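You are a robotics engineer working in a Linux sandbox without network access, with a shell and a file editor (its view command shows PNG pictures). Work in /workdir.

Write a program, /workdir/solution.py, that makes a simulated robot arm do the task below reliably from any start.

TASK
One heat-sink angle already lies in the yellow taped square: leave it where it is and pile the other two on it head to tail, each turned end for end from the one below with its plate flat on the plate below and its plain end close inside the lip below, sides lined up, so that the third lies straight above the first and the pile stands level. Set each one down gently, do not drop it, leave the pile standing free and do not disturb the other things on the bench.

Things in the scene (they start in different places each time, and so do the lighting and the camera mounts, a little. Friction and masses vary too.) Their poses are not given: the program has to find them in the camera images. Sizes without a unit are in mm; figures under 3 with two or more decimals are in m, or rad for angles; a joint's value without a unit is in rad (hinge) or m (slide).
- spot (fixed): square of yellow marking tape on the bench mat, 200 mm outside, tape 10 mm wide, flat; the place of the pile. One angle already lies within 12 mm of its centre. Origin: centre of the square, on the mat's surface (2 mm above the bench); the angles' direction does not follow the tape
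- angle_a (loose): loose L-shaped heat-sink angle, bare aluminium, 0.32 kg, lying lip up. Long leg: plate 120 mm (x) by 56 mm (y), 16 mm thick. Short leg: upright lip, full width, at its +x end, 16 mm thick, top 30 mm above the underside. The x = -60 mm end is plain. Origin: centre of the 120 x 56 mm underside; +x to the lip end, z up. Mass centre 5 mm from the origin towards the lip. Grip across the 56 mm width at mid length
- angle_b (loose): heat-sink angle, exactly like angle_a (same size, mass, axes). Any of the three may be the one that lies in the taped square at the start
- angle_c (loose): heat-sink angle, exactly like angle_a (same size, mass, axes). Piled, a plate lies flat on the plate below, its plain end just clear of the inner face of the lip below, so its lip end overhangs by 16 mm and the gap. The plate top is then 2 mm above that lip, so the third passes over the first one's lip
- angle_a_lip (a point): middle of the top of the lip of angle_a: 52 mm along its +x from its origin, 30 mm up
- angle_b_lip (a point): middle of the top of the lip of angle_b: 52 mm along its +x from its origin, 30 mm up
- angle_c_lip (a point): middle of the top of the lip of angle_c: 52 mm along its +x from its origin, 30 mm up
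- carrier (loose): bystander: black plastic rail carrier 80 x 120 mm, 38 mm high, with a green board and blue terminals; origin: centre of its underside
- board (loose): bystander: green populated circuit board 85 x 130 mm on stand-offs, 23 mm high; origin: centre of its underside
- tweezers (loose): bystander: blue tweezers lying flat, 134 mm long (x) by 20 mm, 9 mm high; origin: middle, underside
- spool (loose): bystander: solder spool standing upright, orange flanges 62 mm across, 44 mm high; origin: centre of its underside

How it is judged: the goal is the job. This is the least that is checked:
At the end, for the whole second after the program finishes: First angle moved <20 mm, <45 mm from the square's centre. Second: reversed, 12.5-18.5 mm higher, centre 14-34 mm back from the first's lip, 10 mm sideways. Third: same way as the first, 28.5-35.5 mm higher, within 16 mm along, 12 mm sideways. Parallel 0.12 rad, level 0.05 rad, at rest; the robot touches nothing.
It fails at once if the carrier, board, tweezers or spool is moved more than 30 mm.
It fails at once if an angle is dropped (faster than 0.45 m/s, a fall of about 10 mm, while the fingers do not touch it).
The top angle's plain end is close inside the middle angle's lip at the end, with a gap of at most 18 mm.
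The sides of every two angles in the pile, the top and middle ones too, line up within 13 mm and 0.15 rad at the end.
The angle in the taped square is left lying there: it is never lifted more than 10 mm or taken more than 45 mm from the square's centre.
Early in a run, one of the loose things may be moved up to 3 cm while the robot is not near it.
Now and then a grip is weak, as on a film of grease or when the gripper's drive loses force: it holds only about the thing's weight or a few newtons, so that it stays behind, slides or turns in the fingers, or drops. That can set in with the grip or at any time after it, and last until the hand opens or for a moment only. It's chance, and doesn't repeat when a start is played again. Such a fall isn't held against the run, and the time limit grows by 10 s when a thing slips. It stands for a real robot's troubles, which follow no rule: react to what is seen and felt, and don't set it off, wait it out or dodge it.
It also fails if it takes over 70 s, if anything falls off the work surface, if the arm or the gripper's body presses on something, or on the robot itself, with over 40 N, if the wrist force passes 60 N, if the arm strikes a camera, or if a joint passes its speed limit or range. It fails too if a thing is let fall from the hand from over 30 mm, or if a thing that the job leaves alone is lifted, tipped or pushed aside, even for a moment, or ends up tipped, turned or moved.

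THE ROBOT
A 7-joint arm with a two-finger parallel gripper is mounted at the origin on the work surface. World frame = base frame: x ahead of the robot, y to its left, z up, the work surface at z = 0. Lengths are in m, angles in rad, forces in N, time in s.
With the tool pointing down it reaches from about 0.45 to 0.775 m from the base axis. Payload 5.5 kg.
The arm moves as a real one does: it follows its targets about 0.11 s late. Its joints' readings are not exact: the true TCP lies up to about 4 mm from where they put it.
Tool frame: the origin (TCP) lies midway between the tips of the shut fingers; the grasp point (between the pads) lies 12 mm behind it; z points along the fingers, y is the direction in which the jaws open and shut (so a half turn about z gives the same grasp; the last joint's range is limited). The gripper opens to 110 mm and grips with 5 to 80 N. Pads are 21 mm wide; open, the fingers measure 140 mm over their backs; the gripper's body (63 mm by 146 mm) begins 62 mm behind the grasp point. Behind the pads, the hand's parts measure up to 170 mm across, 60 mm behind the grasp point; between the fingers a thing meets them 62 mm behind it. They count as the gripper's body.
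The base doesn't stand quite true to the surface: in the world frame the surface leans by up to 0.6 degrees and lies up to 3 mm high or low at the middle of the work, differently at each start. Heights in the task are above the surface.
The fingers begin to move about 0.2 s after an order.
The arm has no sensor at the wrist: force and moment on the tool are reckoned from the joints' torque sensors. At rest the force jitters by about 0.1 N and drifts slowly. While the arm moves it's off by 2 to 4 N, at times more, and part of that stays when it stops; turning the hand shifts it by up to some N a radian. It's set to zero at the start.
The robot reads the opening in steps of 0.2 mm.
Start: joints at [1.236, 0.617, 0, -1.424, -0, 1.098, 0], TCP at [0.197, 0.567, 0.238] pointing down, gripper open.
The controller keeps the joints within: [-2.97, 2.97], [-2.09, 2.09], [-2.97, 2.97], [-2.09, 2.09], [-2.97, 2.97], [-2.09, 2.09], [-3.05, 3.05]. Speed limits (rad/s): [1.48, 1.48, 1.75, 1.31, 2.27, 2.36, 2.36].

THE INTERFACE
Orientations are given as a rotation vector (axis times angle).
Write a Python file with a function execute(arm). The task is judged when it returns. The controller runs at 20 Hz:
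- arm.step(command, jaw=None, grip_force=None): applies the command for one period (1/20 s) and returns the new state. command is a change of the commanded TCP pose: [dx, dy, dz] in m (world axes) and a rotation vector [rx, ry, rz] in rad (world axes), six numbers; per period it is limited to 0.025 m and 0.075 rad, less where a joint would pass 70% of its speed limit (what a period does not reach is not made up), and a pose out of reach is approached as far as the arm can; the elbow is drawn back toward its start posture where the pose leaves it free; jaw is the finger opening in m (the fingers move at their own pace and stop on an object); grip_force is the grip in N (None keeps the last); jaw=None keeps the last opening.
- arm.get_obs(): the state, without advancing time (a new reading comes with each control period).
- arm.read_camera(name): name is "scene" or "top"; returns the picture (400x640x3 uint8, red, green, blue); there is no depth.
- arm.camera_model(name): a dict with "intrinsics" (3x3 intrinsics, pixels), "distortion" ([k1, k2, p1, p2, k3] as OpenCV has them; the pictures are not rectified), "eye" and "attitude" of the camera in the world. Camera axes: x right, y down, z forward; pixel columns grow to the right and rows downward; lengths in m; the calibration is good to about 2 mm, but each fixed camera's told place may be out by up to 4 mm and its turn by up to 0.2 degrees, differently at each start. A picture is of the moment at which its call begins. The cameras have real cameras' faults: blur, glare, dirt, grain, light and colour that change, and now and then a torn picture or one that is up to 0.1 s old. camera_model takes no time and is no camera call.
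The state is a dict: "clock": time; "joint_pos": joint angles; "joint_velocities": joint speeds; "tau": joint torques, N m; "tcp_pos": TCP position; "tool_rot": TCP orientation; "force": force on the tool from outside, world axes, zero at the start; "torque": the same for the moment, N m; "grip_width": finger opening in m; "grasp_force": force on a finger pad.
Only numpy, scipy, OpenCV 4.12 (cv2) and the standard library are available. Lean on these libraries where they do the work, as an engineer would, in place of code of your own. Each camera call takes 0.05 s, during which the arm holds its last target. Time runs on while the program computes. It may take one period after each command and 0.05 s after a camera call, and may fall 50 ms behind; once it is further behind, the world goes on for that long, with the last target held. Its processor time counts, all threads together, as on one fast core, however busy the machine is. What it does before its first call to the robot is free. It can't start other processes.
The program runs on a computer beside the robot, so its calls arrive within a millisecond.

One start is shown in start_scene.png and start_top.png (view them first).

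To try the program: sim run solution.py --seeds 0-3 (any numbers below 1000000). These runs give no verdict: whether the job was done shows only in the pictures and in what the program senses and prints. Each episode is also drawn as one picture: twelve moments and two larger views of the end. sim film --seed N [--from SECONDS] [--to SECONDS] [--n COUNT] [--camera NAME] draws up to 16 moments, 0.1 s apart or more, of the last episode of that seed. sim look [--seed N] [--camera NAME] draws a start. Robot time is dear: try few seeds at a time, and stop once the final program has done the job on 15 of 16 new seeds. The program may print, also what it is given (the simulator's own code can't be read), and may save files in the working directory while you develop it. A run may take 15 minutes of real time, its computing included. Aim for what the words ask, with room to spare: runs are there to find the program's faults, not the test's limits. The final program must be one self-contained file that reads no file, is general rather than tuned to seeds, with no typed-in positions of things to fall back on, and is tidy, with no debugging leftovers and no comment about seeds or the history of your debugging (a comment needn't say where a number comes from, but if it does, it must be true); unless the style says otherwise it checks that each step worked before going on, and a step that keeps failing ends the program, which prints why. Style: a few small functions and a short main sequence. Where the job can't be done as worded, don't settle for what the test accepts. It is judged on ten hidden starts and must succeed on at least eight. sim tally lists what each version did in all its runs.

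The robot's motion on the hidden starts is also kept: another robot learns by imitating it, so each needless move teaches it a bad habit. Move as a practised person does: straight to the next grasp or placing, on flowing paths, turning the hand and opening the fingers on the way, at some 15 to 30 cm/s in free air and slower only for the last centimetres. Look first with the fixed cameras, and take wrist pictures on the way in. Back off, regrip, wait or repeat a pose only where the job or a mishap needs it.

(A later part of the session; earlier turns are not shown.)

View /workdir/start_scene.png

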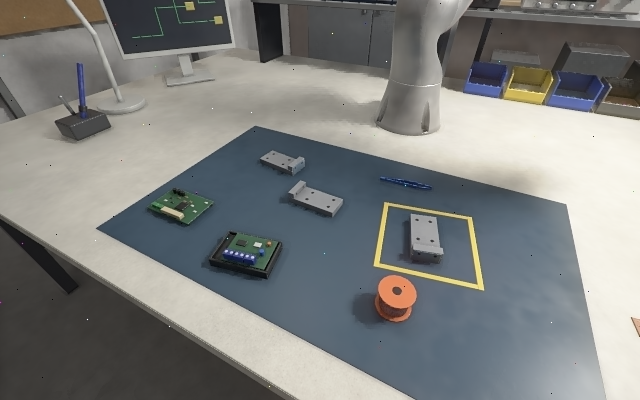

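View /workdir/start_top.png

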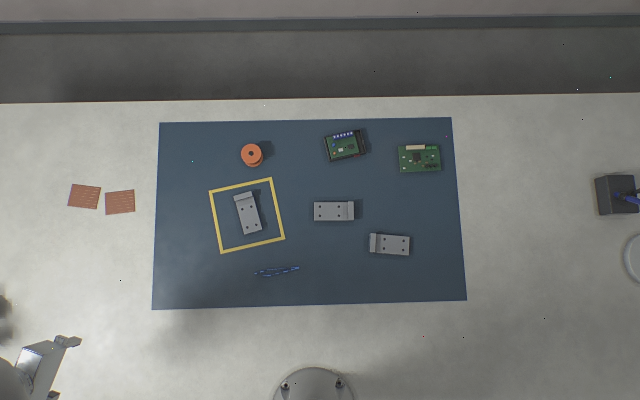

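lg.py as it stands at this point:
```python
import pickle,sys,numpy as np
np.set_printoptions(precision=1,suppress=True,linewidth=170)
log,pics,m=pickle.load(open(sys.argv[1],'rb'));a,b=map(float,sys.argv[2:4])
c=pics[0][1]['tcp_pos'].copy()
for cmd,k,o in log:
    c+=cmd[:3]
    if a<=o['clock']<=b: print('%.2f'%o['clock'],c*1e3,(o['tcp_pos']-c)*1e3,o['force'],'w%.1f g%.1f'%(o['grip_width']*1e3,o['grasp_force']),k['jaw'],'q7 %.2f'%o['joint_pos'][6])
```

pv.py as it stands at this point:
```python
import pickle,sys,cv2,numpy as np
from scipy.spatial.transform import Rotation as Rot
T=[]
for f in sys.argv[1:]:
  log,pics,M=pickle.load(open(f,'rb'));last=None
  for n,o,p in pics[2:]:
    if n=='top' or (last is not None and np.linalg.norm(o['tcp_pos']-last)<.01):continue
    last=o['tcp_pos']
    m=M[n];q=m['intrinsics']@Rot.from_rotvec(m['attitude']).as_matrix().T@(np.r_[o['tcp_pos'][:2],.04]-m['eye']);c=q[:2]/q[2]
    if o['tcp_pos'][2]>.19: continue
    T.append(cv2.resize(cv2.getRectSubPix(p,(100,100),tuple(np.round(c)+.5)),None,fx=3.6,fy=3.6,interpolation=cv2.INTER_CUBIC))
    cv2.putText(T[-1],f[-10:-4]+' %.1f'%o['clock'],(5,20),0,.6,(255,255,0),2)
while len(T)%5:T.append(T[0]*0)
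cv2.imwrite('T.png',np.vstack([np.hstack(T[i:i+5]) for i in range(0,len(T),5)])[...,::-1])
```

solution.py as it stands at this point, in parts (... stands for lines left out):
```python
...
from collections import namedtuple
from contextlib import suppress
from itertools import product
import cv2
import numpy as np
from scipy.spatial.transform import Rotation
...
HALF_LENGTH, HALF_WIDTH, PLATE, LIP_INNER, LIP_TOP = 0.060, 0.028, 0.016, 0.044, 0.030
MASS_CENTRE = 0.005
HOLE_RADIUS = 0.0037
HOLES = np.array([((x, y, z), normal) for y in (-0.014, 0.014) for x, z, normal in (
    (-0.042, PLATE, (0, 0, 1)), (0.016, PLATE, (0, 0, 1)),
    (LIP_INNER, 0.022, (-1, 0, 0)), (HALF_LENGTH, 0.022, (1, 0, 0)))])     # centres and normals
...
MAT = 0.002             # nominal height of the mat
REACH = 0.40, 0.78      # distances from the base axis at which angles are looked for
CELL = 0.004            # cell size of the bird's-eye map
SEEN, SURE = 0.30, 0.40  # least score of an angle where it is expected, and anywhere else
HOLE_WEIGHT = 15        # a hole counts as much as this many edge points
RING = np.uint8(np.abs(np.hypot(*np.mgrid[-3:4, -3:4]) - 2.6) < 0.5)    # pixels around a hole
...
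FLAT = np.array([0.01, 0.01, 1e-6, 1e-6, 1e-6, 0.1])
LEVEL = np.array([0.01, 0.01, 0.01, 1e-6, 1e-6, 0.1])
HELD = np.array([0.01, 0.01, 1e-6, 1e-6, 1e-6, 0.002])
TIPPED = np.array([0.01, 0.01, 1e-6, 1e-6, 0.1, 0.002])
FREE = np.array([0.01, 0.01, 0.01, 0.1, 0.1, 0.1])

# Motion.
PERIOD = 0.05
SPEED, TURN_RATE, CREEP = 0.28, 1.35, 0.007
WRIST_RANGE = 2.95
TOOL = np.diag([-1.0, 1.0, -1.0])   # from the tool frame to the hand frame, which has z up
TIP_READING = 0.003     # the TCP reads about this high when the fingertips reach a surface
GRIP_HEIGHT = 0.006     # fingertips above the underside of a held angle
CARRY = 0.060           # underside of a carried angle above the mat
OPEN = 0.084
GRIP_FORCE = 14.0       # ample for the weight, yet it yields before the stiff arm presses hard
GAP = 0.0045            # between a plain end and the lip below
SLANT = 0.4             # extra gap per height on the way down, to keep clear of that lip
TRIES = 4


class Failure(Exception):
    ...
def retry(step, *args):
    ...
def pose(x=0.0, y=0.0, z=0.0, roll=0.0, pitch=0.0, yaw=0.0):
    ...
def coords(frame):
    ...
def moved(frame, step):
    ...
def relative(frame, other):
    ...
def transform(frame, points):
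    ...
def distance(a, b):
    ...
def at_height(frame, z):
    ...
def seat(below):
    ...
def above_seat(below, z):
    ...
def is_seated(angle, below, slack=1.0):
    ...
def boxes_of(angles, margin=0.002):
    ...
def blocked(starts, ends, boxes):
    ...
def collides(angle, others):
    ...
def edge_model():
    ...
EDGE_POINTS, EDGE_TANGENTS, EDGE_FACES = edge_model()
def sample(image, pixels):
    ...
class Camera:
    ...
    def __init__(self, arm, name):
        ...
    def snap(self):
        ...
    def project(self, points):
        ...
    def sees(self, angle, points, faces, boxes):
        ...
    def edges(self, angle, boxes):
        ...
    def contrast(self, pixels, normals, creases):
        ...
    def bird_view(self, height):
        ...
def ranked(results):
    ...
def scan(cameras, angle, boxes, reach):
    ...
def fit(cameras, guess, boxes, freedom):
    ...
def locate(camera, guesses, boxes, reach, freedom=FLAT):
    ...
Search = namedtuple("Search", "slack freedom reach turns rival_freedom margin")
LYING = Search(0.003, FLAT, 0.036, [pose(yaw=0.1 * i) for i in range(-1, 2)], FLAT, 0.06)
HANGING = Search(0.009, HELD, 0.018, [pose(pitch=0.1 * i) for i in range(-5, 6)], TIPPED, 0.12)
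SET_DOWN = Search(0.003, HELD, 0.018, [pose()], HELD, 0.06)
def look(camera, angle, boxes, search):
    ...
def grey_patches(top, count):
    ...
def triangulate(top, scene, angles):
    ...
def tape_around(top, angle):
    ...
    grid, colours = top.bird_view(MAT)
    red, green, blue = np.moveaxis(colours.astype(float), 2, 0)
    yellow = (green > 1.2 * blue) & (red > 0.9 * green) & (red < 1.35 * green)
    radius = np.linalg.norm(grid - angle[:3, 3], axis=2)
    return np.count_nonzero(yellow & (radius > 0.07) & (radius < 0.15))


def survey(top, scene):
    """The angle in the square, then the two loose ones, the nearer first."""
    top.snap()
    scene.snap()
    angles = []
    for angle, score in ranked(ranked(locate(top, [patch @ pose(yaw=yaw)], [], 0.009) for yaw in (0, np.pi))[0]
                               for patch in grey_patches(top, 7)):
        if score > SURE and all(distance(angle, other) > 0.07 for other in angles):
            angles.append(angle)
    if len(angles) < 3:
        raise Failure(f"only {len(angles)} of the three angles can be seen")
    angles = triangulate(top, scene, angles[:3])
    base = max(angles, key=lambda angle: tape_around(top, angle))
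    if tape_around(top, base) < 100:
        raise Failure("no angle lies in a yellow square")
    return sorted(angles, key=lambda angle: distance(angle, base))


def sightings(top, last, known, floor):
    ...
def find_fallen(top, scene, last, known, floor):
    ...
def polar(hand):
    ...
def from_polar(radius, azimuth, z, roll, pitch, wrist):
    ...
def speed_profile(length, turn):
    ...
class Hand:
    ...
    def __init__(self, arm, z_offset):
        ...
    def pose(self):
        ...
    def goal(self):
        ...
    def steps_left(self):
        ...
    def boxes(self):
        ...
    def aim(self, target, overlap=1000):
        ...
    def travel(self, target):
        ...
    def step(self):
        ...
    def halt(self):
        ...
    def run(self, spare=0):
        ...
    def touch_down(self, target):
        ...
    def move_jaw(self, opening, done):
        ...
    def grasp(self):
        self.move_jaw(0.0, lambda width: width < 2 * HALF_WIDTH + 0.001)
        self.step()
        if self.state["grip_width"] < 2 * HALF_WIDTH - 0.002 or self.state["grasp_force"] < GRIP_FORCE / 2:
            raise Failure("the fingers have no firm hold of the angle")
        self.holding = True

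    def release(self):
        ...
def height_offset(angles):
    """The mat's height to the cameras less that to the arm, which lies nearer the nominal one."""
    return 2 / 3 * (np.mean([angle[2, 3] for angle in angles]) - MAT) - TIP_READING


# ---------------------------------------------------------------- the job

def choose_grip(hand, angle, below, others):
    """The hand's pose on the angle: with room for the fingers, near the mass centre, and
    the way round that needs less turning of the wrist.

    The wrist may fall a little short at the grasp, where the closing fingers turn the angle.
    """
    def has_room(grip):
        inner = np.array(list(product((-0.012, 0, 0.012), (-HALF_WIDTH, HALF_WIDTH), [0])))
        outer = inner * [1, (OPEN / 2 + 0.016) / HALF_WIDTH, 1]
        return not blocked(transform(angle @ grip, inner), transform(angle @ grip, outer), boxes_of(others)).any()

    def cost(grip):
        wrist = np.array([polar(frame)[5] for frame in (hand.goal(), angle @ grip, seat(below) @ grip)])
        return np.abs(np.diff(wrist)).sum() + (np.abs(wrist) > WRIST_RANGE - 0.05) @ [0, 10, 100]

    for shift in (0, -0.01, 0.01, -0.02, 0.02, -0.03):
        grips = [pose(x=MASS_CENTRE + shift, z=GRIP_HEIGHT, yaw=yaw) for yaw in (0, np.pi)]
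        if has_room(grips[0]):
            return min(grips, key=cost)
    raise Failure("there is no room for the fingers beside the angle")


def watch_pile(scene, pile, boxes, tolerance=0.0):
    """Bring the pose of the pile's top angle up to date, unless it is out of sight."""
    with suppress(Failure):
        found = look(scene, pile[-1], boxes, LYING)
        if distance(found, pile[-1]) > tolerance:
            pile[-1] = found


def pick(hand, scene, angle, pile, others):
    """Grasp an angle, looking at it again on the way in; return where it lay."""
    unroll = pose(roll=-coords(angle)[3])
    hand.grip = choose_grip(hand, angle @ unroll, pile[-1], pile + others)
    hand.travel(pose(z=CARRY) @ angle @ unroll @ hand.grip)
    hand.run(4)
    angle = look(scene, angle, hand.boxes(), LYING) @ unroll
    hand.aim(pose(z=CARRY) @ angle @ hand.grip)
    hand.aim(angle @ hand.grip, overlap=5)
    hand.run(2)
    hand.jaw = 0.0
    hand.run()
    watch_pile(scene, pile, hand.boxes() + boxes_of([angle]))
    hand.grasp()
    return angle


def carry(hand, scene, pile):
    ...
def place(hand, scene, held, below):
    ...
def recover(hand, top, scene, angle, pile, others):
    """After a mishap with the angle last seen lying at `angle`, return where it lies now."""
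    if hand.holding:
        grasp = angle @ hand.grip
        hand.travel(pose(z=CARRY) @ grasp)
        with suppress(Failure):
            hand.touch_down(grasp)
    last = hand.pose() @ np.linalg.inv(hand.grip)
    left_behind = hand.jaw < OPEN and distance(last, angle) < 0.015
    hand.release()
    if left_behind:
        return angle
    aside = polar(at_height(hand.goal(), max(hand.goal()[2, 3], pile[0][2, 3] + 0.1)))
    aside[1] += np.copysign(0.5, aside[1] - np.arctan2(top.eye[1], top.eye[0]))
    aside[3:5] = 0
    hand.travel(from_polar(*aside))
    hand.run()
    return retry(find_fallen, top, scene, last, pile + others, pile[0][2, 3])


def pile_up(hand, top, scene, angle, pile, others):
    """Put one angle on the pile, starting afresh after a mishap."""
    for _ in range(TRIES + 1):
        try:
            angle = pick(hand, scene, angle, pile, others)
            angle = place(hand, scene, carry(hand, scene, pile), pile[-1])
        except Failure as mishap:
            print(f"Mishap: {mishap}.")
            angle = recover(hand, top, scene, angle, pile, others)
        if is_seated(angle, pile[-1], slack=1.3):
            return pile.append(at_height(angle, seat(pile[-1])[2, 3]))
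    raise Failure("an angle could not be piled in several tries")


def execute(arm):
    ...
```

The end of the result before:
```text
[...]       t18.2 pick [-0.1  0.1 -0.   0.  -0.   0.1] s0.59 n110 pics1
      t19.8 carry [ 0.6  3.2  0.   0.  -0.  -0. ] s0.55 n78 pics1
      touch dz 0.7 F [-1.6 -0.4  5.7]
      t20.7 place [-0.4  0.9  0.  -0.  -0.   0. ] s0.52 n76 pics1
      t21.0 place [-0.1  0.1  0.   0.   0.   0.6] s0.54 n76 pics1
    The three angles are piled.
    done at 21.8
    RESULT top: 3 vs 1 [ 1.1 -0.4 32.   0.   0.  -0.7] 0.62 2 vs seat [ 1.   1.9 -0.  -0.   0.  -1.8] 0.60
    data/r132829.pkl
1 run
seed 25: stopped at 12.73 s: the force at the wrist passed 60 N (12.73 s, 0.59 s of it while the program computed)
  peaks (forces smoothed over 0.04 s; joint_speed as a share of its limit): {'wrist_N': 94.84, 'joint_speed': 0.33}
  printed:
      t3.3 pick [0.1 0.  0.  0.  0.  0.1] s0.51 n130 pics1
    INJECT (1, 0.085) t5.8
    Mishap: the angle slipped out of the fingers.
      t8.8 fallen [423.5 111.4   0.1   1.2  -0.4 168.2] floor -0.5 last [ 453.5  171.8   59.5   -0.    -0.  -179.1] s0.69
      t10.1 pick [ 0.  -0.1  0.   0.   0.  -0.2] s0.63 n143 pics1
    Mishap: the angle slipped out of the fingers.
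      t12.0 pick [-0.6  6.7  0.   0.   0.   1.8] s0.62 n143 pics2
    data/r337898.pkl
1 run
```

```bash
cd /workdir; python3 lg.py data/r337898.pkl 9.8 13 | awk 'NR%2'; python3 - <<'E'
import pickle,numpy as np
log,_,_=pickle.load(open('data/r337898.pkl','rb'))
for c,k,o in log:
    if 9.9<o['clock']<11.2: print('%.2f r%.3f z%.3f'%(o['clock'],np.hypot(*o['tcp_pos'][:2]),o['tcp_pos'][2]),o['joint_pos'].round(2))
E
```

```text
9.84 [393.5 173.7  77.5] [-5.1 25.6  3.3] [-1.3  3.   0.6] w84.1 g0.0 0.084 q7 0.47
9.94 [396.9 149.1  74.3] [-3.3 24.6  3.2] [-0.6  1.4  1. ] w84.1 g0.0 0.084 q7 0.47
10.04 [398.5 130.1  71.9] [-1.6 19.6  2.5] [-1.   0.7  1.4] w84.1 g0.0 0.084 q7 0.47
10.19 [399.  119.7  70.3] [-0.3  6.9  1. ] [-0.4  1.3  1.2] w84.1 g0.0 0.084 q7 0.47
10.29 [399.1 116.8  65.7] [-0.1  3.5  4.2] [-0.8  1.4  2.4] w84.1 g0.0 0.084 q7 0.47
10.39 [399.1 116.7  53.2] [ 0.1  0.6 11.2] [-1.6 -0.1  3.6] w84.1 g0.0 0.084 q7 0.47
10.49 [399.1 116.7  35.5] [ 0.3  0.2 16.6] [-1.6 -0.1  2.8] w84.1 g0.0 0.084 q7 0.47
10.59 [399.1 116.7  19.6] [ 0.2  0.1 15.9] [-1.1  1.   0.8] w84.1 g0.0 0.084 q7 0.47
10.69 [399.1 116.7  11.4] [-0.  -0.   9.3] [-2.5  1.5  0.2] w84.1 g0.0 0.084 q7 0.47
10.79 [399.1 116.7  10.1] [-0.1 -0.   2.6] [-0.6  1.2  0.8] w84.1 g0.0 0.0 q7 0.47
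10.94 [399.1 116.7  10.1] [0.2 0.  0.3] [-1.2  1.1  3.4] w74.9 g0.5 0.0 q7 0.47
11.04 [399.1 116.7  10.1] [ 0.1 -0.   0.1] [-2.   0.8  7.9] w55.9 g14.0 0.0 q7 0.47
11.14 [399.1 116.7  10.2] [ 0.1 -0.1 -0.1] [-1.6 -0.3  7.5] w55.9 g13.9 0.0 q7 0.47
11.24 [399.1 116.7  14.4] [-0.  -0.  -3.7] [-1.6  1.3 -0.5] w55.9 g14.0 0.0 q7 0.47
11.34 [399.1 116.7  26.7] [ -0.2  -0.  -11.1] [-1.2  1.7 -2.9] w55.8 g14.0 0.0 q7 0.47
11.44 [399.1 116.7  44.1] [ -0.1  -0.  -16.3] [-1.   0.2 -0.8] w22.8 g0.0 0.0 q7 0.47
11.54 [399.1 116.7  52.6] [ 0.1  0.  -9.7] [-1.3  1.1  3.3] w2.7 g0.0 0.084 q7 0.47
11.64 [399.1 116.7  52.6] [ 0.3  0.1 -1.7] [-0.6  1.4  2.4] w0.5 g0.0 0.084 q7 0.47
11.74 [399.1 116.7  52.6] [ 0.1  0.  -0.2] [0.7 0.8 0.9] w26.4 g0.0 0.084 q7 0.47
11.84 [399.1 116.7  52.6] [ 0.  0. -0.] [0.4 1.1 0.6] w66.4 g0.0 0.084 q7 0.47
11.94 [399.1 116.7  52.9] [ 0.   0.  -0.2] [0.4 1.1 0.2] w81.9 g0.0 0.084 q7 0.47
12.04 [399.1 116.7  58.9] [-0.1 -0.  -5.2] [-1.1  0.8 -1.8] w83.8 g0.0 0.084 q7 0.47
12.24 [398.9 115.2  67.7] [ 0.1  1.3 -7. ] [-1.1  1.5 -1.2] w84.1 g0.0 0.084 q7 0.47
12.34 [398.3 110.7  65.7] [0.6 4.  0.7] [-1.2  1.2  2.2] w84.1 g0.0 0.084 q7 0.46
12.44 [398.1 109.3  53.2] [ 0.5  1.9 10.7] [-0.3  0.9  4.7] w84.1 g0.0 0.084 q7 0.44
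12.54 [398.1 109.3  35.5] [ 0.3  0.3 16.6] [-1.   1.1  4.1] w84.1 g0.0 0.084 q7 0.44
12.64 [398.1 109.3  19.6] [ 0.2  0.1 15.9] [-1.5  1.9  1.3] w84.1 g0.0 0.084 q7 0.43
9.94 r0.430 z0.078 [ 0.4   0.59  0.02 -2.03 -0.02  0.52  0.47]
9.99 r0.427 z0.076 [ 0.38  0.59  0.01 -2.04 -0.01  0.51  0.47]
10.04 r0.424 z0.074 [ 0.35  0.59  0.01 -2.05 -0.    0.51  0.47]
10.09 r0.422 z0.073 [ 0.34  0.59 -0.   -2.06  0.01  0.5   0.47]
10.19 r0.418 z0.071 [ 0.31  0.59 -0.01 -2.07  0.02  0.49  0.47]
10.24 r0.417 z0.071 [ 0.31  0.59 -0.01 -2.07  0.02  0.49  0.47]
10.29 r0.417 z0.070 [ 0.3   0.59 -0.01 -2.07  0.02  0.48  0.47]
10.34 r0.416 z0.068 [ 0.3   0.6  -0.01 -2.07  0.02  0.48  0.47]
10.39 r0.416 z0.064 [ 0.3   0.6  -0.01 -2.07  0.02  0.47  0.47]
10.44 r0.416 z0.059 [ 0.29  0.62 -0.01 -2.07  0.03  0.46  0.47]
10.49 r0.416 z0.052 [ 0.29  0.63 -0.01 -2.07  0.03  0.44  0.47]
10.54 r0.416 z0.044 [ 0.29  0.65 -0.01 -2.07  0.03  0.42  0.47]
10.59 r0.416 z0.036 [ 0.29  0.68 -0.01 -2.07  0.03  0.4   0.47]
10.64 r0.416 z0.027 [ 0.29  0.7  -0.01 -2.07  0.03  0.39  0.47]
10.69 r0.416 z0.021 [ 0.29  0.71 -0.01 -2.06  0.03  0.37  0.47]
10.74 r0.416 z0.016 [ 0.29  0.73 -0.01 -2.06  0.03  0.36  0.47]
10.79 r0.416 z0.013 [ 0.29  0.73 -0.01 -2.06  0.03  0.36  0.47]
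10.89 r0.416 z0.011 [ 0.29  0.74 -0.01 -2.06  0.03  0.35  0.47]
10.94 r0.416 z0.010 [ 0.29  0.74 -0.01 -2.06  0.03  0.35  0.47]
10.99 r0.416 z0.010 [ 0.29  0.74 -0.01 -2.06  0.03  0.35  0.47]
11.04 r0.416 z0.010 [ 0.29  0.74 -0.01 -2.06  0.03  0.35  0.47]
11.09 r0.416 z0.010 [ 0.29  0.74 -0.01 -2.06  0.03  0.35  0.47]
11.14 r0.416 z0.010 [ 0.29  0.74 -0.01 -2.06  0.03  0.35  0.47]
11.19 r0.416 z0.010 [ 0.29  0.74 -0.01 -2.06  0.03  0.35  0.47]
```

```bash
cd /workdir; python3 lg.py data/r298937.pkl 3.9 4.9; python3 pv.py data/r337898.pkl
```

View /workdir/T.png

```text
3.91 [512.2 -41.1  10.6] [-0.1 -0.   5.5] [ 2.3  2.3 -1.3] w84.1 g0.0 0.0 q7 0.89
3.96 [512.2 -41.1  10.4] [-0.2 -0.   2.5] [ 1.6  2.5 -0.2] w84.1 g0.0 0.0 q7 0.89
4.11 [512.2 -41.1  10.4] [-0.1 -0.   0.1] [1.5 2.9 2.3] w74.9 g0.0 0.0 q7 0.90
4.16 [512.2 -41.1  10.4] [ 0. -0.  0.] [7.8 2.5 3.2] w58.1 g0.4 0.0 q7 0.90
4.21 [512.2 -41.1  10.4] [0.  0.  0.1] [0.5 2.6 5.8] w55.9 g14.0 0.0 q7 0.90
4.26 [512.2 -41.1  10.4] [0.  0.  0.1] [0.6 2.6 6.5] w55.9 g14.0 0.0 q7 0.91
4.31 [512.2 -41.1  10.6] [ 0.   0.  -0.1] [0.8 2.7 6.2] w55.9 g14.0 0.0 q7 0.91
4.36 [512.2 -41.1  11.7] [ 0.   0.  -1.2] [2.1 2.4 0.3] w55.9 g14.0 0.0 q7 0.92
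4.41 [512.2 -41.1  14.8] [-0.1  0.  -3.7] [ 1.8  2.3 -2.2] w55.9 g14.0 0.0 q7 0.92
4.46 [512.2 -41.1  20. ] [-0.2  0.  -7.3] [ 1.8  1.7 -4.6] w55.8 g14.0 0.0 q7 0.93
4.51 [512.2 -41.1  27.2] [ -0.2   0.  -11.2] [ 1.3  3.  -6. ] w55.8 g14.0 0.0 q7 0.93
4.56 [512.2 -41.1  35.8] [ -0.2   0.  -14.5] [ 0.7  1.8 -3.5] w38.5 g0.0 0.0 q7 0.94
4.61 [512.2 -41.1  41.8] [ -0.1   0.1 -13.7] [ 0.8  1.9 -1.5] w13.4 g0.0 0.084 q7 0.94
4.66 [512.2 -41.1  44.8] [ 0.   0.  -9.7] [0.9 2.9 1.9] w4.7 g0.0 0.084 q7 0.95
4.71 [512.2 -41.1  44.8] [ 0.2 -0.  -4.5] [2.1 2.9 2.5] w1.7 g0.0 0.084 q7 0.96
4.76 [512.2 -41.1  44.8] [ 0.3  0.  -1.7] [0.9 2.  0.8] w0.6 g0.0 0.084 q7 0.96
4.81 [512.2 -41.1  44.8] [ 0.2 -0.  -0.6] [ 1.3  3.2 -0.2] w9.7 g0.0 0.084 q7 0.97
4.86 [512.2 -41.1  44.8] [ 0.1  0.  -0.2] [ 1.5  3.1 -0.8] w26.6 g0.0 0.084 q7 0.97
```

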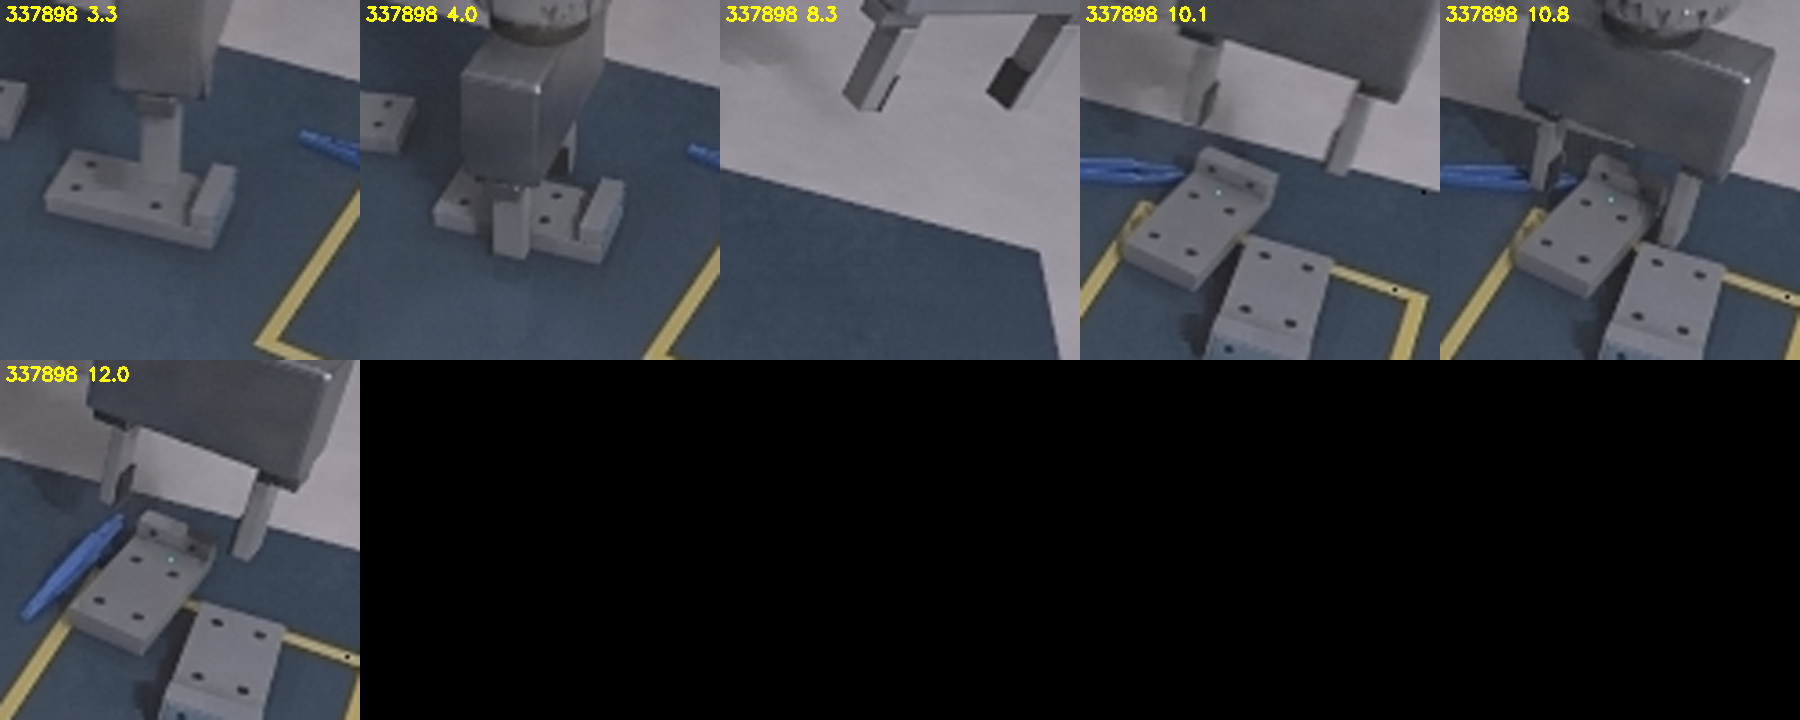

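```bash
cd /workdir; python3 - <<'E'
s=open('solution.py').read()
def sub(a,b):
    global s
    assert a in s,a
    s=s.replace(a,b)
def rep(a,b,new):
    global s
    i=s.index(a); j=s.index(b,i) if b else len(s); s=s[:i]+new+s[j:]
sub("OPEN = 0.084\n","OPEN, SHUT = 0.084, 0.048   # shut just inside the angle's width, so that the fingers close softly\n")
sub("GRIP_FORCE = 14.0 ","GRIP_FORCE = 18.0 ")
sub("hand.jaw = 0.0","hand.jaw = SHUT"); sub("move_jaw(0.0,","move_jaw(SHUT,")
sub("hand.jaw < OPEN","hand.jaw == SHUT")
sub("WRIST_RANGE = 2.95\n","WRIST_RANGE = 2.95\nNEAREST = 0.43          # least distance of the hand from the base axis, just above the mat\n")
sub('''def survey(''','''def bystanders(top):
    """Points on the mat where the top picture shows something bright blue, green or orange."""
    grid, colours = top.bird_view(MAT)
    red, green, blue = np.moveaxis(cv2.blur(colours, (2, 2)) + 10.0, 2, 0)
    tints = [blue / green, green / np.maximum(red, blue), red / green]
    return grid[(tints[0] > 1.13 * np.percentile(tints[0], 75)) | (tints[1] > 1.2) | (tints[2] > 1.4)]


def survey(''')
rep("def choose_grip","    def cost",'''def has_room(hand_pose, angles, clutter):
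    """Whether the open fingers, at a pose within reach, stay clear of angles and bystanders."""
    inner = np.array(list(product((-0.012, 0, 0.012), (-HALF_WIDTH, HALF_WIDTH), [0])))
    outer = inner * [1, (OPEN / 2 + 0.016) / HALF_WIDTH, 1]
    x, y, _ = np.abs(transform(np.linalg.inv(hand_pose), clutter)).T
    return not (polar(hand_pose)[0] < NEAREST
                or blocked(transform(hand_pose, inner), transform(hand_pose, outer), boxes_of(angles)).any()
                or np.count_nonzero((x < 0.017) & (y > HALF_WIDTH) & (y < OPEN / 2 + 0.018)) > 2)


def choose_grip(hand, angle, below, others, clutter):
    """The hand's pose on the angle: with room for the fingers, near the mass centre, and
    the way round that needs less turning of the wrist.

    The wrist may fall a little short at the grasp, where the closing fingers turn the angle.
    """
''')
sub("for shift in (0, -0.01, 0.01, -0.02, 0.02, -0.03):","for shift in (0, -0.01, 0.01, -0.02, 0.02, -0.03):")
sub("if has_room(grips[0]):","if has_room(angle @ grips[0], others, clutter):")
sub("def pick(hand, scene,","def pick(hand, top, scene,"); sub("= pick(hand, scene,","= pick(hand, top, scene,")
sub("pile[-1], pile + others)","pile[-1], pile + others, top.clutter)")
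sub("top.clutter","bystanders(top)")
sub("    aside[3:5] = 0\n","    aside[0], aside[3:5] = max(aside[0], 0.5), 0\n")
open('solution.py','w').write(s)
E
cat > by.py <<'E'
from solution import *
import pickle,glob
L=[]
class A:
    def __init__(s,m,p):s.m=m;s.p=p
    def camera_model(s,n):return s.m
    def read_camera(s,n):return s.p
for f in sorted(glob.glob('data/r*.pkl')):
    log,pics,M=pickle.load(open(f,'rb'));c=Camera(A(M['top'],pics[0][2]),'top');c.snap();im=c.picture.copy()
    for u in c.project(bystanders(c)).round().astype(int): im[min(u[1],399),u[0]]=255,0,0
    L.append(im[100:320,140:490])
while len(L)%5:L.append(L[0]*0)
cv2.imwrite('T.png',np.vstack([np.hstack(L[i:i+5]) for i in range(0,len(L),5)])[...,::-1])
E
python3 by.py
```

View /workdir/T.png

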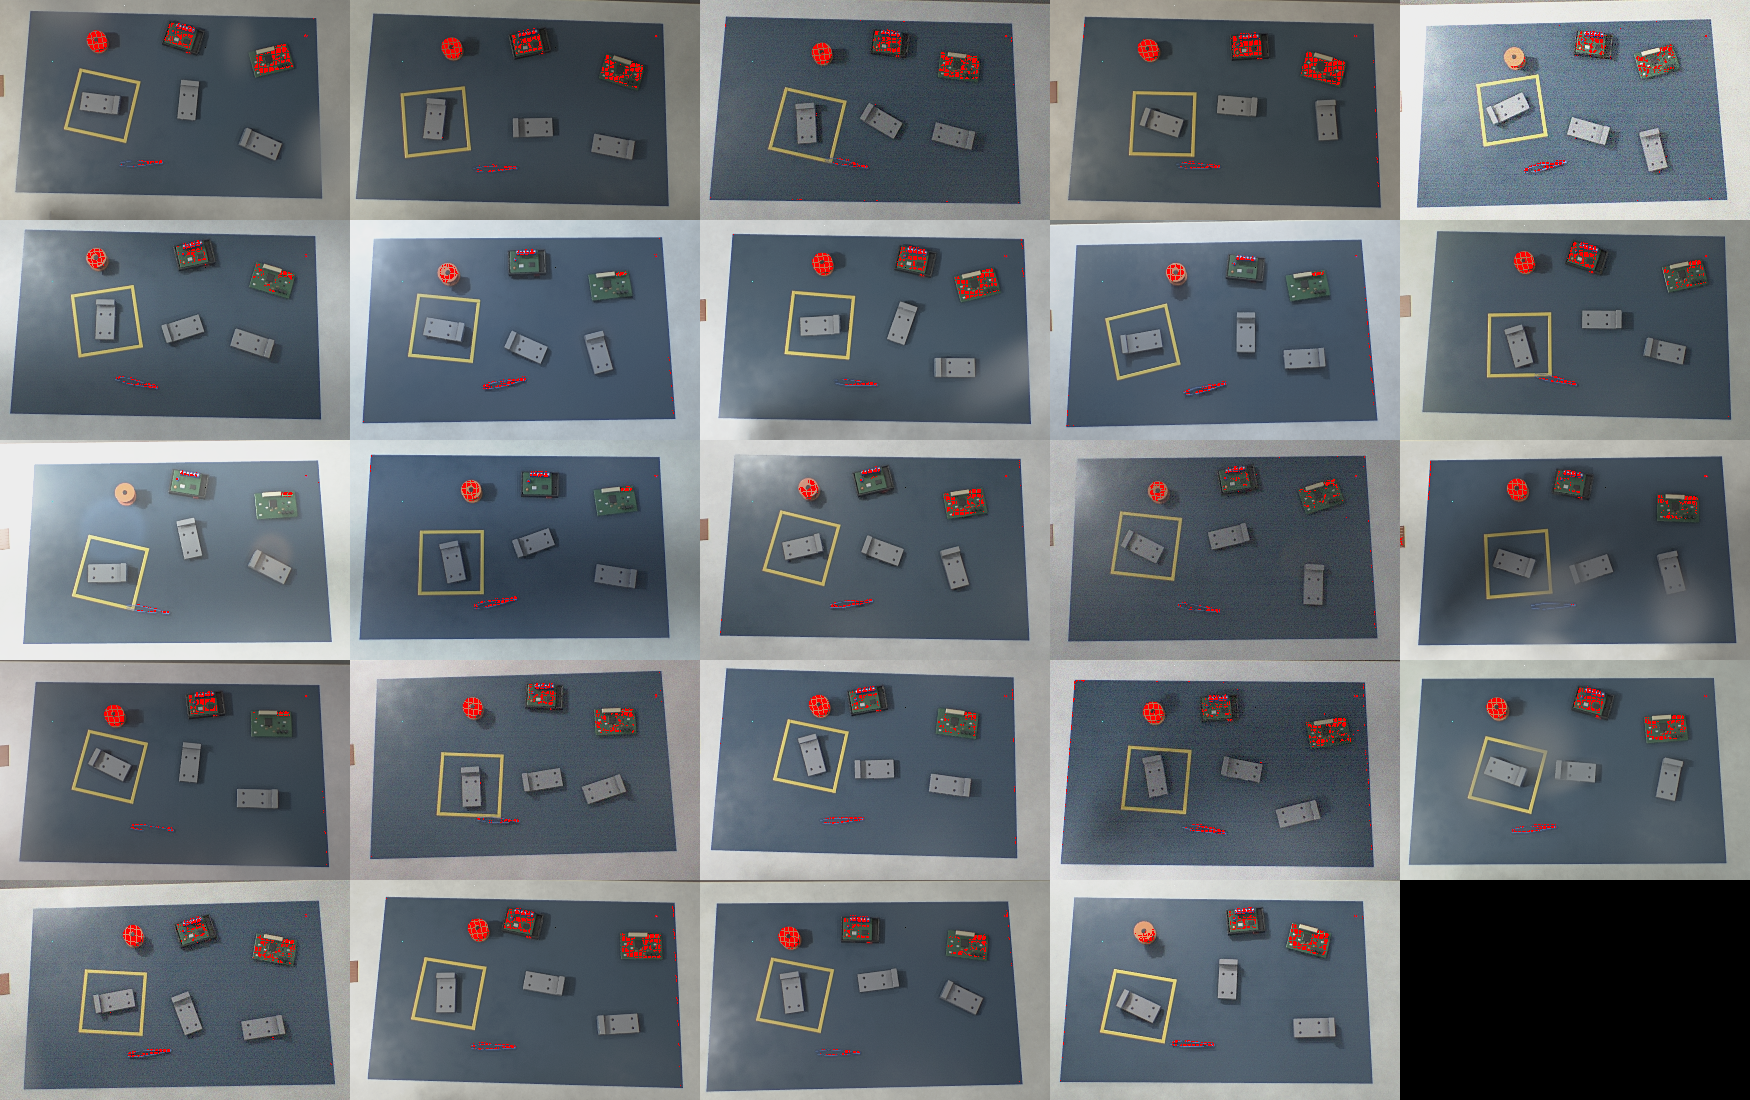

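```bash
cd /workdir; sed -i 's/(y > HALF_WIDTH) & (y < OPEN/(y > HALF_WIDTH + 0.005) \& (y < OPEN/' solution.py; rm data/r*; cat solution.py dbg.py rec.py > dev.py; sim run dev.py --seeds 26-37 | grep -v drawn > o.txt; grep -E "^seed|peaks|Mishap|Stopped|RESULT|FAILED|fallen|touch|Error|data/|(place|carry).*pics[2-9]| s0.[0-3]" o.txt; cat > evs.py <<'E'
import glob,pickle,numpy as np
for f in sorted(glob.glob('data/r*.pkl')):
    log,_,_=pickle.load(open(f,'rb'));print(f,end='')
    seg=[];prev=log[0][2]
    for i,(c,k,o) in enumerate(log+[log[0]]):
        if k['jaw']<.05 and o['grip_width']<.057:
            if not seg: f0=log[i-6][2]['force'][2]
            seg.append((o['clock'],o['grip_width']*1e3,o['grasp_force'],k['grip_force'],o['tcp_pos'][2]*1e3,o['force'][2]))
        elif seg:
            s=np.array(seg);ev=['%.2f:w%.1f g%.1f z%.0f'%tuple(s[i,[0,1,2,4]]) for i in range(2,len(s)) if (abs(s[i,1]-s[i-1,1])>.15 or abs(s[i,2]-s[i,3])>.45)]
            print('  | %.1f g%.0f dfz %.1f'%(s[0,0],s[1,2],s[1,5]-f0),ev[:4],end='');seg=[]
    print()
E
python3 evs.py
```

```text
seed 26: ran (20.7 s, 0.05 s of it while the program computed)
  peaks (forces smoothed over 0.04 s; joint_speed as a share of its limit): {'wrist_N': 13.27, 'joint_speed': 0.38}
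      touch dz -0.4 F [-1.   1.2  5.9]
      touch dz -0.6 F [-0.5  0.5  6.5]
    RESULT top: 3 vs 1 [ 2.6  1.7 32.  -0.  -0.  -1. ] 0.76 2 vs seat [ 0.3 -0.4  0.   0.   0.  -0.7] 0.42
    data/r52397.pkl
seed 27: ran (20.86 s, 0.06 s of it while the program computed)
  peaks (forces smoothed over 0.04 s; joint_speed as a share of its limit): {'wrist_N': 29.23, 'joint_speed': 0.57}
      touch dz -0.2 F [-7.4  1.9  7.8]
      touch dz 4.6 F [-0.2  0.6 -4.2]
      t15.4 place [-0.6  7.5 -0.   0.  -0.   0. ] s0.50 n73 pics2
      touch dz -1.1 F [-3.   0.   4.9]
    RESULT top: 3 vs 1 [ 0.5 -0.2 32.   0.  -0.   0.6] 0.61 2 vs seat [ 0.5  1.9 -0.  -0.   0.  -1.7] 0.55
    data/r144216.pkl
seed 28: ran (22.32 s, 0.07 s of it while the program computed)
  peaks (forces smoothed over 0.04 s; joint_speed as a share of its limit): {'wrist_N': 27.66, 'joint_speed': 0.57}
      touch dz 0.6 F [-3.4  0.4  6.2]
      touch dz 4.4 F [ 0.5  1.1 -0.3]
      touch dz -0.8 F [-1.7  1.8  4.9]
    RESULT top: 3 vs 1 [-0.5  1.3 32.   0.   0.   0.1] 0.74 2 vs seat [ 3.  -2.9 -0.  -0.   0.   1.9] 0.56
    data/r311518.pkl
seed 29: ran (21.6 s, 0.05 s of it while the program computed)
  peaks (forces smoothed over 0.04 s; joint_speed as a share of its limit): {'wrist_N': 15.64, 'joint_speed': 0.57}
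      t6.7 watch_pile [-0.1  0.6  0.  -0.   0.  -0.5] s0.36 n98 pics1
      touch dz 1.8 F [-3.5  1.3  8.3]
    Mishap: the angle slipped out of the fingers.
      touch dz 0.7 F [-7.7 -8.5 10.1]
    RESULT top: 3 vs 1 [-0.2 -2.3 32.  -0.  -0.  -0.4] 0.76 2 vs seat [ 1.4 -0.4 -0.   0.   0.   1.4] 0.32
    data/r261716.pkl
seed 30: ran (21.48 s, 0.08 s of it while the program computed)
  peaks (forces smoothed over 0.04 s; joint_speed as a share of its limit): {'wrist_N': 24.68, 'joint_speed': 0.37}
      touch dz 1.0 F [-0.9 -2.9  7.8]
    Mishap: the angle slipped out of the fingers.
      touch dz 2.6 F [-1.1  0.2  8.9]
      touch dz -0.0 F [-0.8 -2.6  6.6]
    RESULT top: 3 vs 1 [-1.8  0.3 32.   0.   0.  -0.7] 0.59 2 vs seat [ 1.4 -2.5  0.  -0.  -0.  -0.2] 0.47
    data/r341296.pkl
seed 31: ran (21.82 s, 0.12 s of it while the program computed)
  peaks (forces smoothed over 0.04 s; joint_speed as a share of its limit): {'wrist_N': 10.01, 'joint_speed': 0.57}
      touch dz -0.8 F [-2.6 -3.2  6.3]
      touch dz 0.7 F [-5.5 -2.3  5.7]
    RESULT top: 3 vs 1 [ 1.4  1.1 32.  -0.  -0.  -0.4] 0.60 2 vs seat [-0.3 -1.8 -0.   0.   0.   0.2] 0.71
    data/r135832.pkl
seed 32: ran (19.41 s, 0.11 s of it while the program computed)
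  peaks (forces smoothed over 0.04 s; joint_speed as a share of its limit): {'wrist_N': 16.9, 'joint_speed': 0.28}
      touch dz 0.7 F [-5.8 -0.   8.7]
      touch dz 1.1 F [-4.   0.9  8.1]
    RESULT top: 3 vs 1 [-3.7  1.7 32.   0.  -0.   0.3] 0.71 2 vs seat [ 3.1 -2.3 -0.  -0.   0.   1.3] 0.67
    data/r272697.pkl
seed 33: ran (19.7 s)
  peaks (forces smoothed over 0.04 s; joint_speed as a share of its limit): {'wrist_N': 16.95, 'joint_speed': 0.55}
      touch dz -0.7 F [-1.4 -2.   6.9]
      touch dz -1.3 F [-1.7 -1.3 10.3]
    RESULT top: 3 vs 1 [ 1.8  0.1 32.   0.   0.  -0.6] 0.66 2 vs seat [ 0.8 -1.1 -0.  -0.  -0.  -0.2] 0.75
    data/r249660.pkl
seed 34: ran (20.83 s, 0.08 s of it while the program computed)
  peaks (forces smoothed over 0.04 s; joint_speed as a share of its limit): {'wrist_N': 19.48, 'joint_speed': 0.4}
      t6.3 carry [ 1.1  2.   0.  -0.  -0.  -0. ] s0.37 n87 pics1
      touch dz 0.1 F [-1.5  0.2 11.8]
      touch dz 1.5 F [ 0.2  0.1 -3.5]
    RESULT top: 3 vs 1 [ 1.4 -2.3 32.  -0.   0.  -0.6] 0.60 2 vs seat [-0.  -1.3  0.   0.  -0.   0.5] 0.41
    data/r152829.pkl
seed 35: ran (18.68 s, 0.08 s of it while the program computed)
  peaks (forces smoothed over 0.04 s; joint_speed as a share of its limit): {'wrist_N': 13.54, 'joint_speed': 0.34}
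      touch dz 0.4 F [-1.3  1.   8. ]
      touch dz 1.9 F [ 0.3  1.1 -2.1]
    RESULT top: 3 vs 1 [ 2.8  1.7 32.   0.   0.  -0.7] 0.64 2 vs seat [-0.3  0.7 -0.  -0.  -0.  -0.7] 0.45
    data/r354349.pkl
seed 36: ran (19.67 s, 0.12 s of it while the program computed)
  peaks (forces smoothed over 0.04 s; joint_speed as a share of its limit): {'wrist_N': 18.51, 'joint_speed': 0.34}
      touch dz 1.5 F [-1.1 -0.8  9.4]
      touch dz 1.8 F [-1.9 -0.8 10.2]
    RESULT top: 3 vs 1 [-0.1 -4.5 32.  -0.  -0.  -0.5] 0.74 2 vs seat [ 1.1  0.9 -0.   0.   0.   0.1] 0.34
    data/r61780.pkl
seed 37: ran (19.62 s, 0.07 s of it while the program computed)
  peaks (forces smoothed over 0.04 s; joint_speed as a share of its limit): {'wrist_N': 16.64, 'joint_speed': 0.46}
      touch dz 1.6 F [-1.7 -2.6  9.9]
      touch dz 1.8 F [ 5.5 -1.   5.7]
    RESULT top: 3 vs 1 [-1.2 -3.6 32.  -0.  -0.  -0.3] 0.72 2 vs seat [ 3.2  3.9  0.   0.  -0.  -1.4] 0.34
    data/r31755.pkl
data/r135832.pkl  | 4.4 g18 dfz 1.0 []  | 12.1 g18 dfz 2.5 []
data/r144216.pkl  | 4.1 g18 dfz 3.0 []  | 11.4 g18 dfz 1.5 ['12.31:w55.8 g18.0 z72']
data/r152829.pkl  | 4.1 g18 dfz 3.5 []  | 11.6 g18 dfz 3.4 []
data/r249660.pkl  | 4.2 g18 dfz 4.7 []  | 11.4 g18 dfz 4.4 []
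data/r261716.pkl  | 4.2 g18 dfz 1.4 []  | 11.2 g18 dfz 3.7 ['11.50:w55.8 g18.0 z15', '11.60:w55.5 g17.9 z23', '11.65:w50.8 g0.0 z29']  | 13.1 g18 dfz 2.2 []
data/r272697.pkl  | 4.3 g18 dfz 3.9 []  | 11.6 g18 dfz 2.8 []
data/r311518.pkl  | 4.4 g18 dfz 4.3 []  | 12.0 g18 dfz 3.5 ['13.07:w55.8 g18.0 z70']
data/r31755.pkl  | 4.2 g18 dfz 3.1 []  | 11.7 g18 dfz 2.0 []
data/r341296.pkl  | 4.2 g18 dfz 4.5 []  | 11.0 g18 dfz 2.3 ['11.23:w55.9 g12.2 z12', '11.28:w55.9 g11.6 z14', '11.33:w55.8 g11.5 z17', '11.38:w52.7 g0.0 z22']  | 12.9 g18 dfz 3.0 []
data/r354349.pkl  | 4.2 g18 dfz 3.8 ['4.38:w55.8 g18.0 z11', '6.98:w55.9 g18.0 z28']  | 11.0 g18 dfz 3.4 []
data/r52397.pkl  | 4.3 g18 dfz 2.7 []  | 12.1 g18 dfz 3.4 []
data/r61780.pkl  | 4.3 g18 dfz 3.5 []  | 11.6 g18 dfz 2.8 []
```

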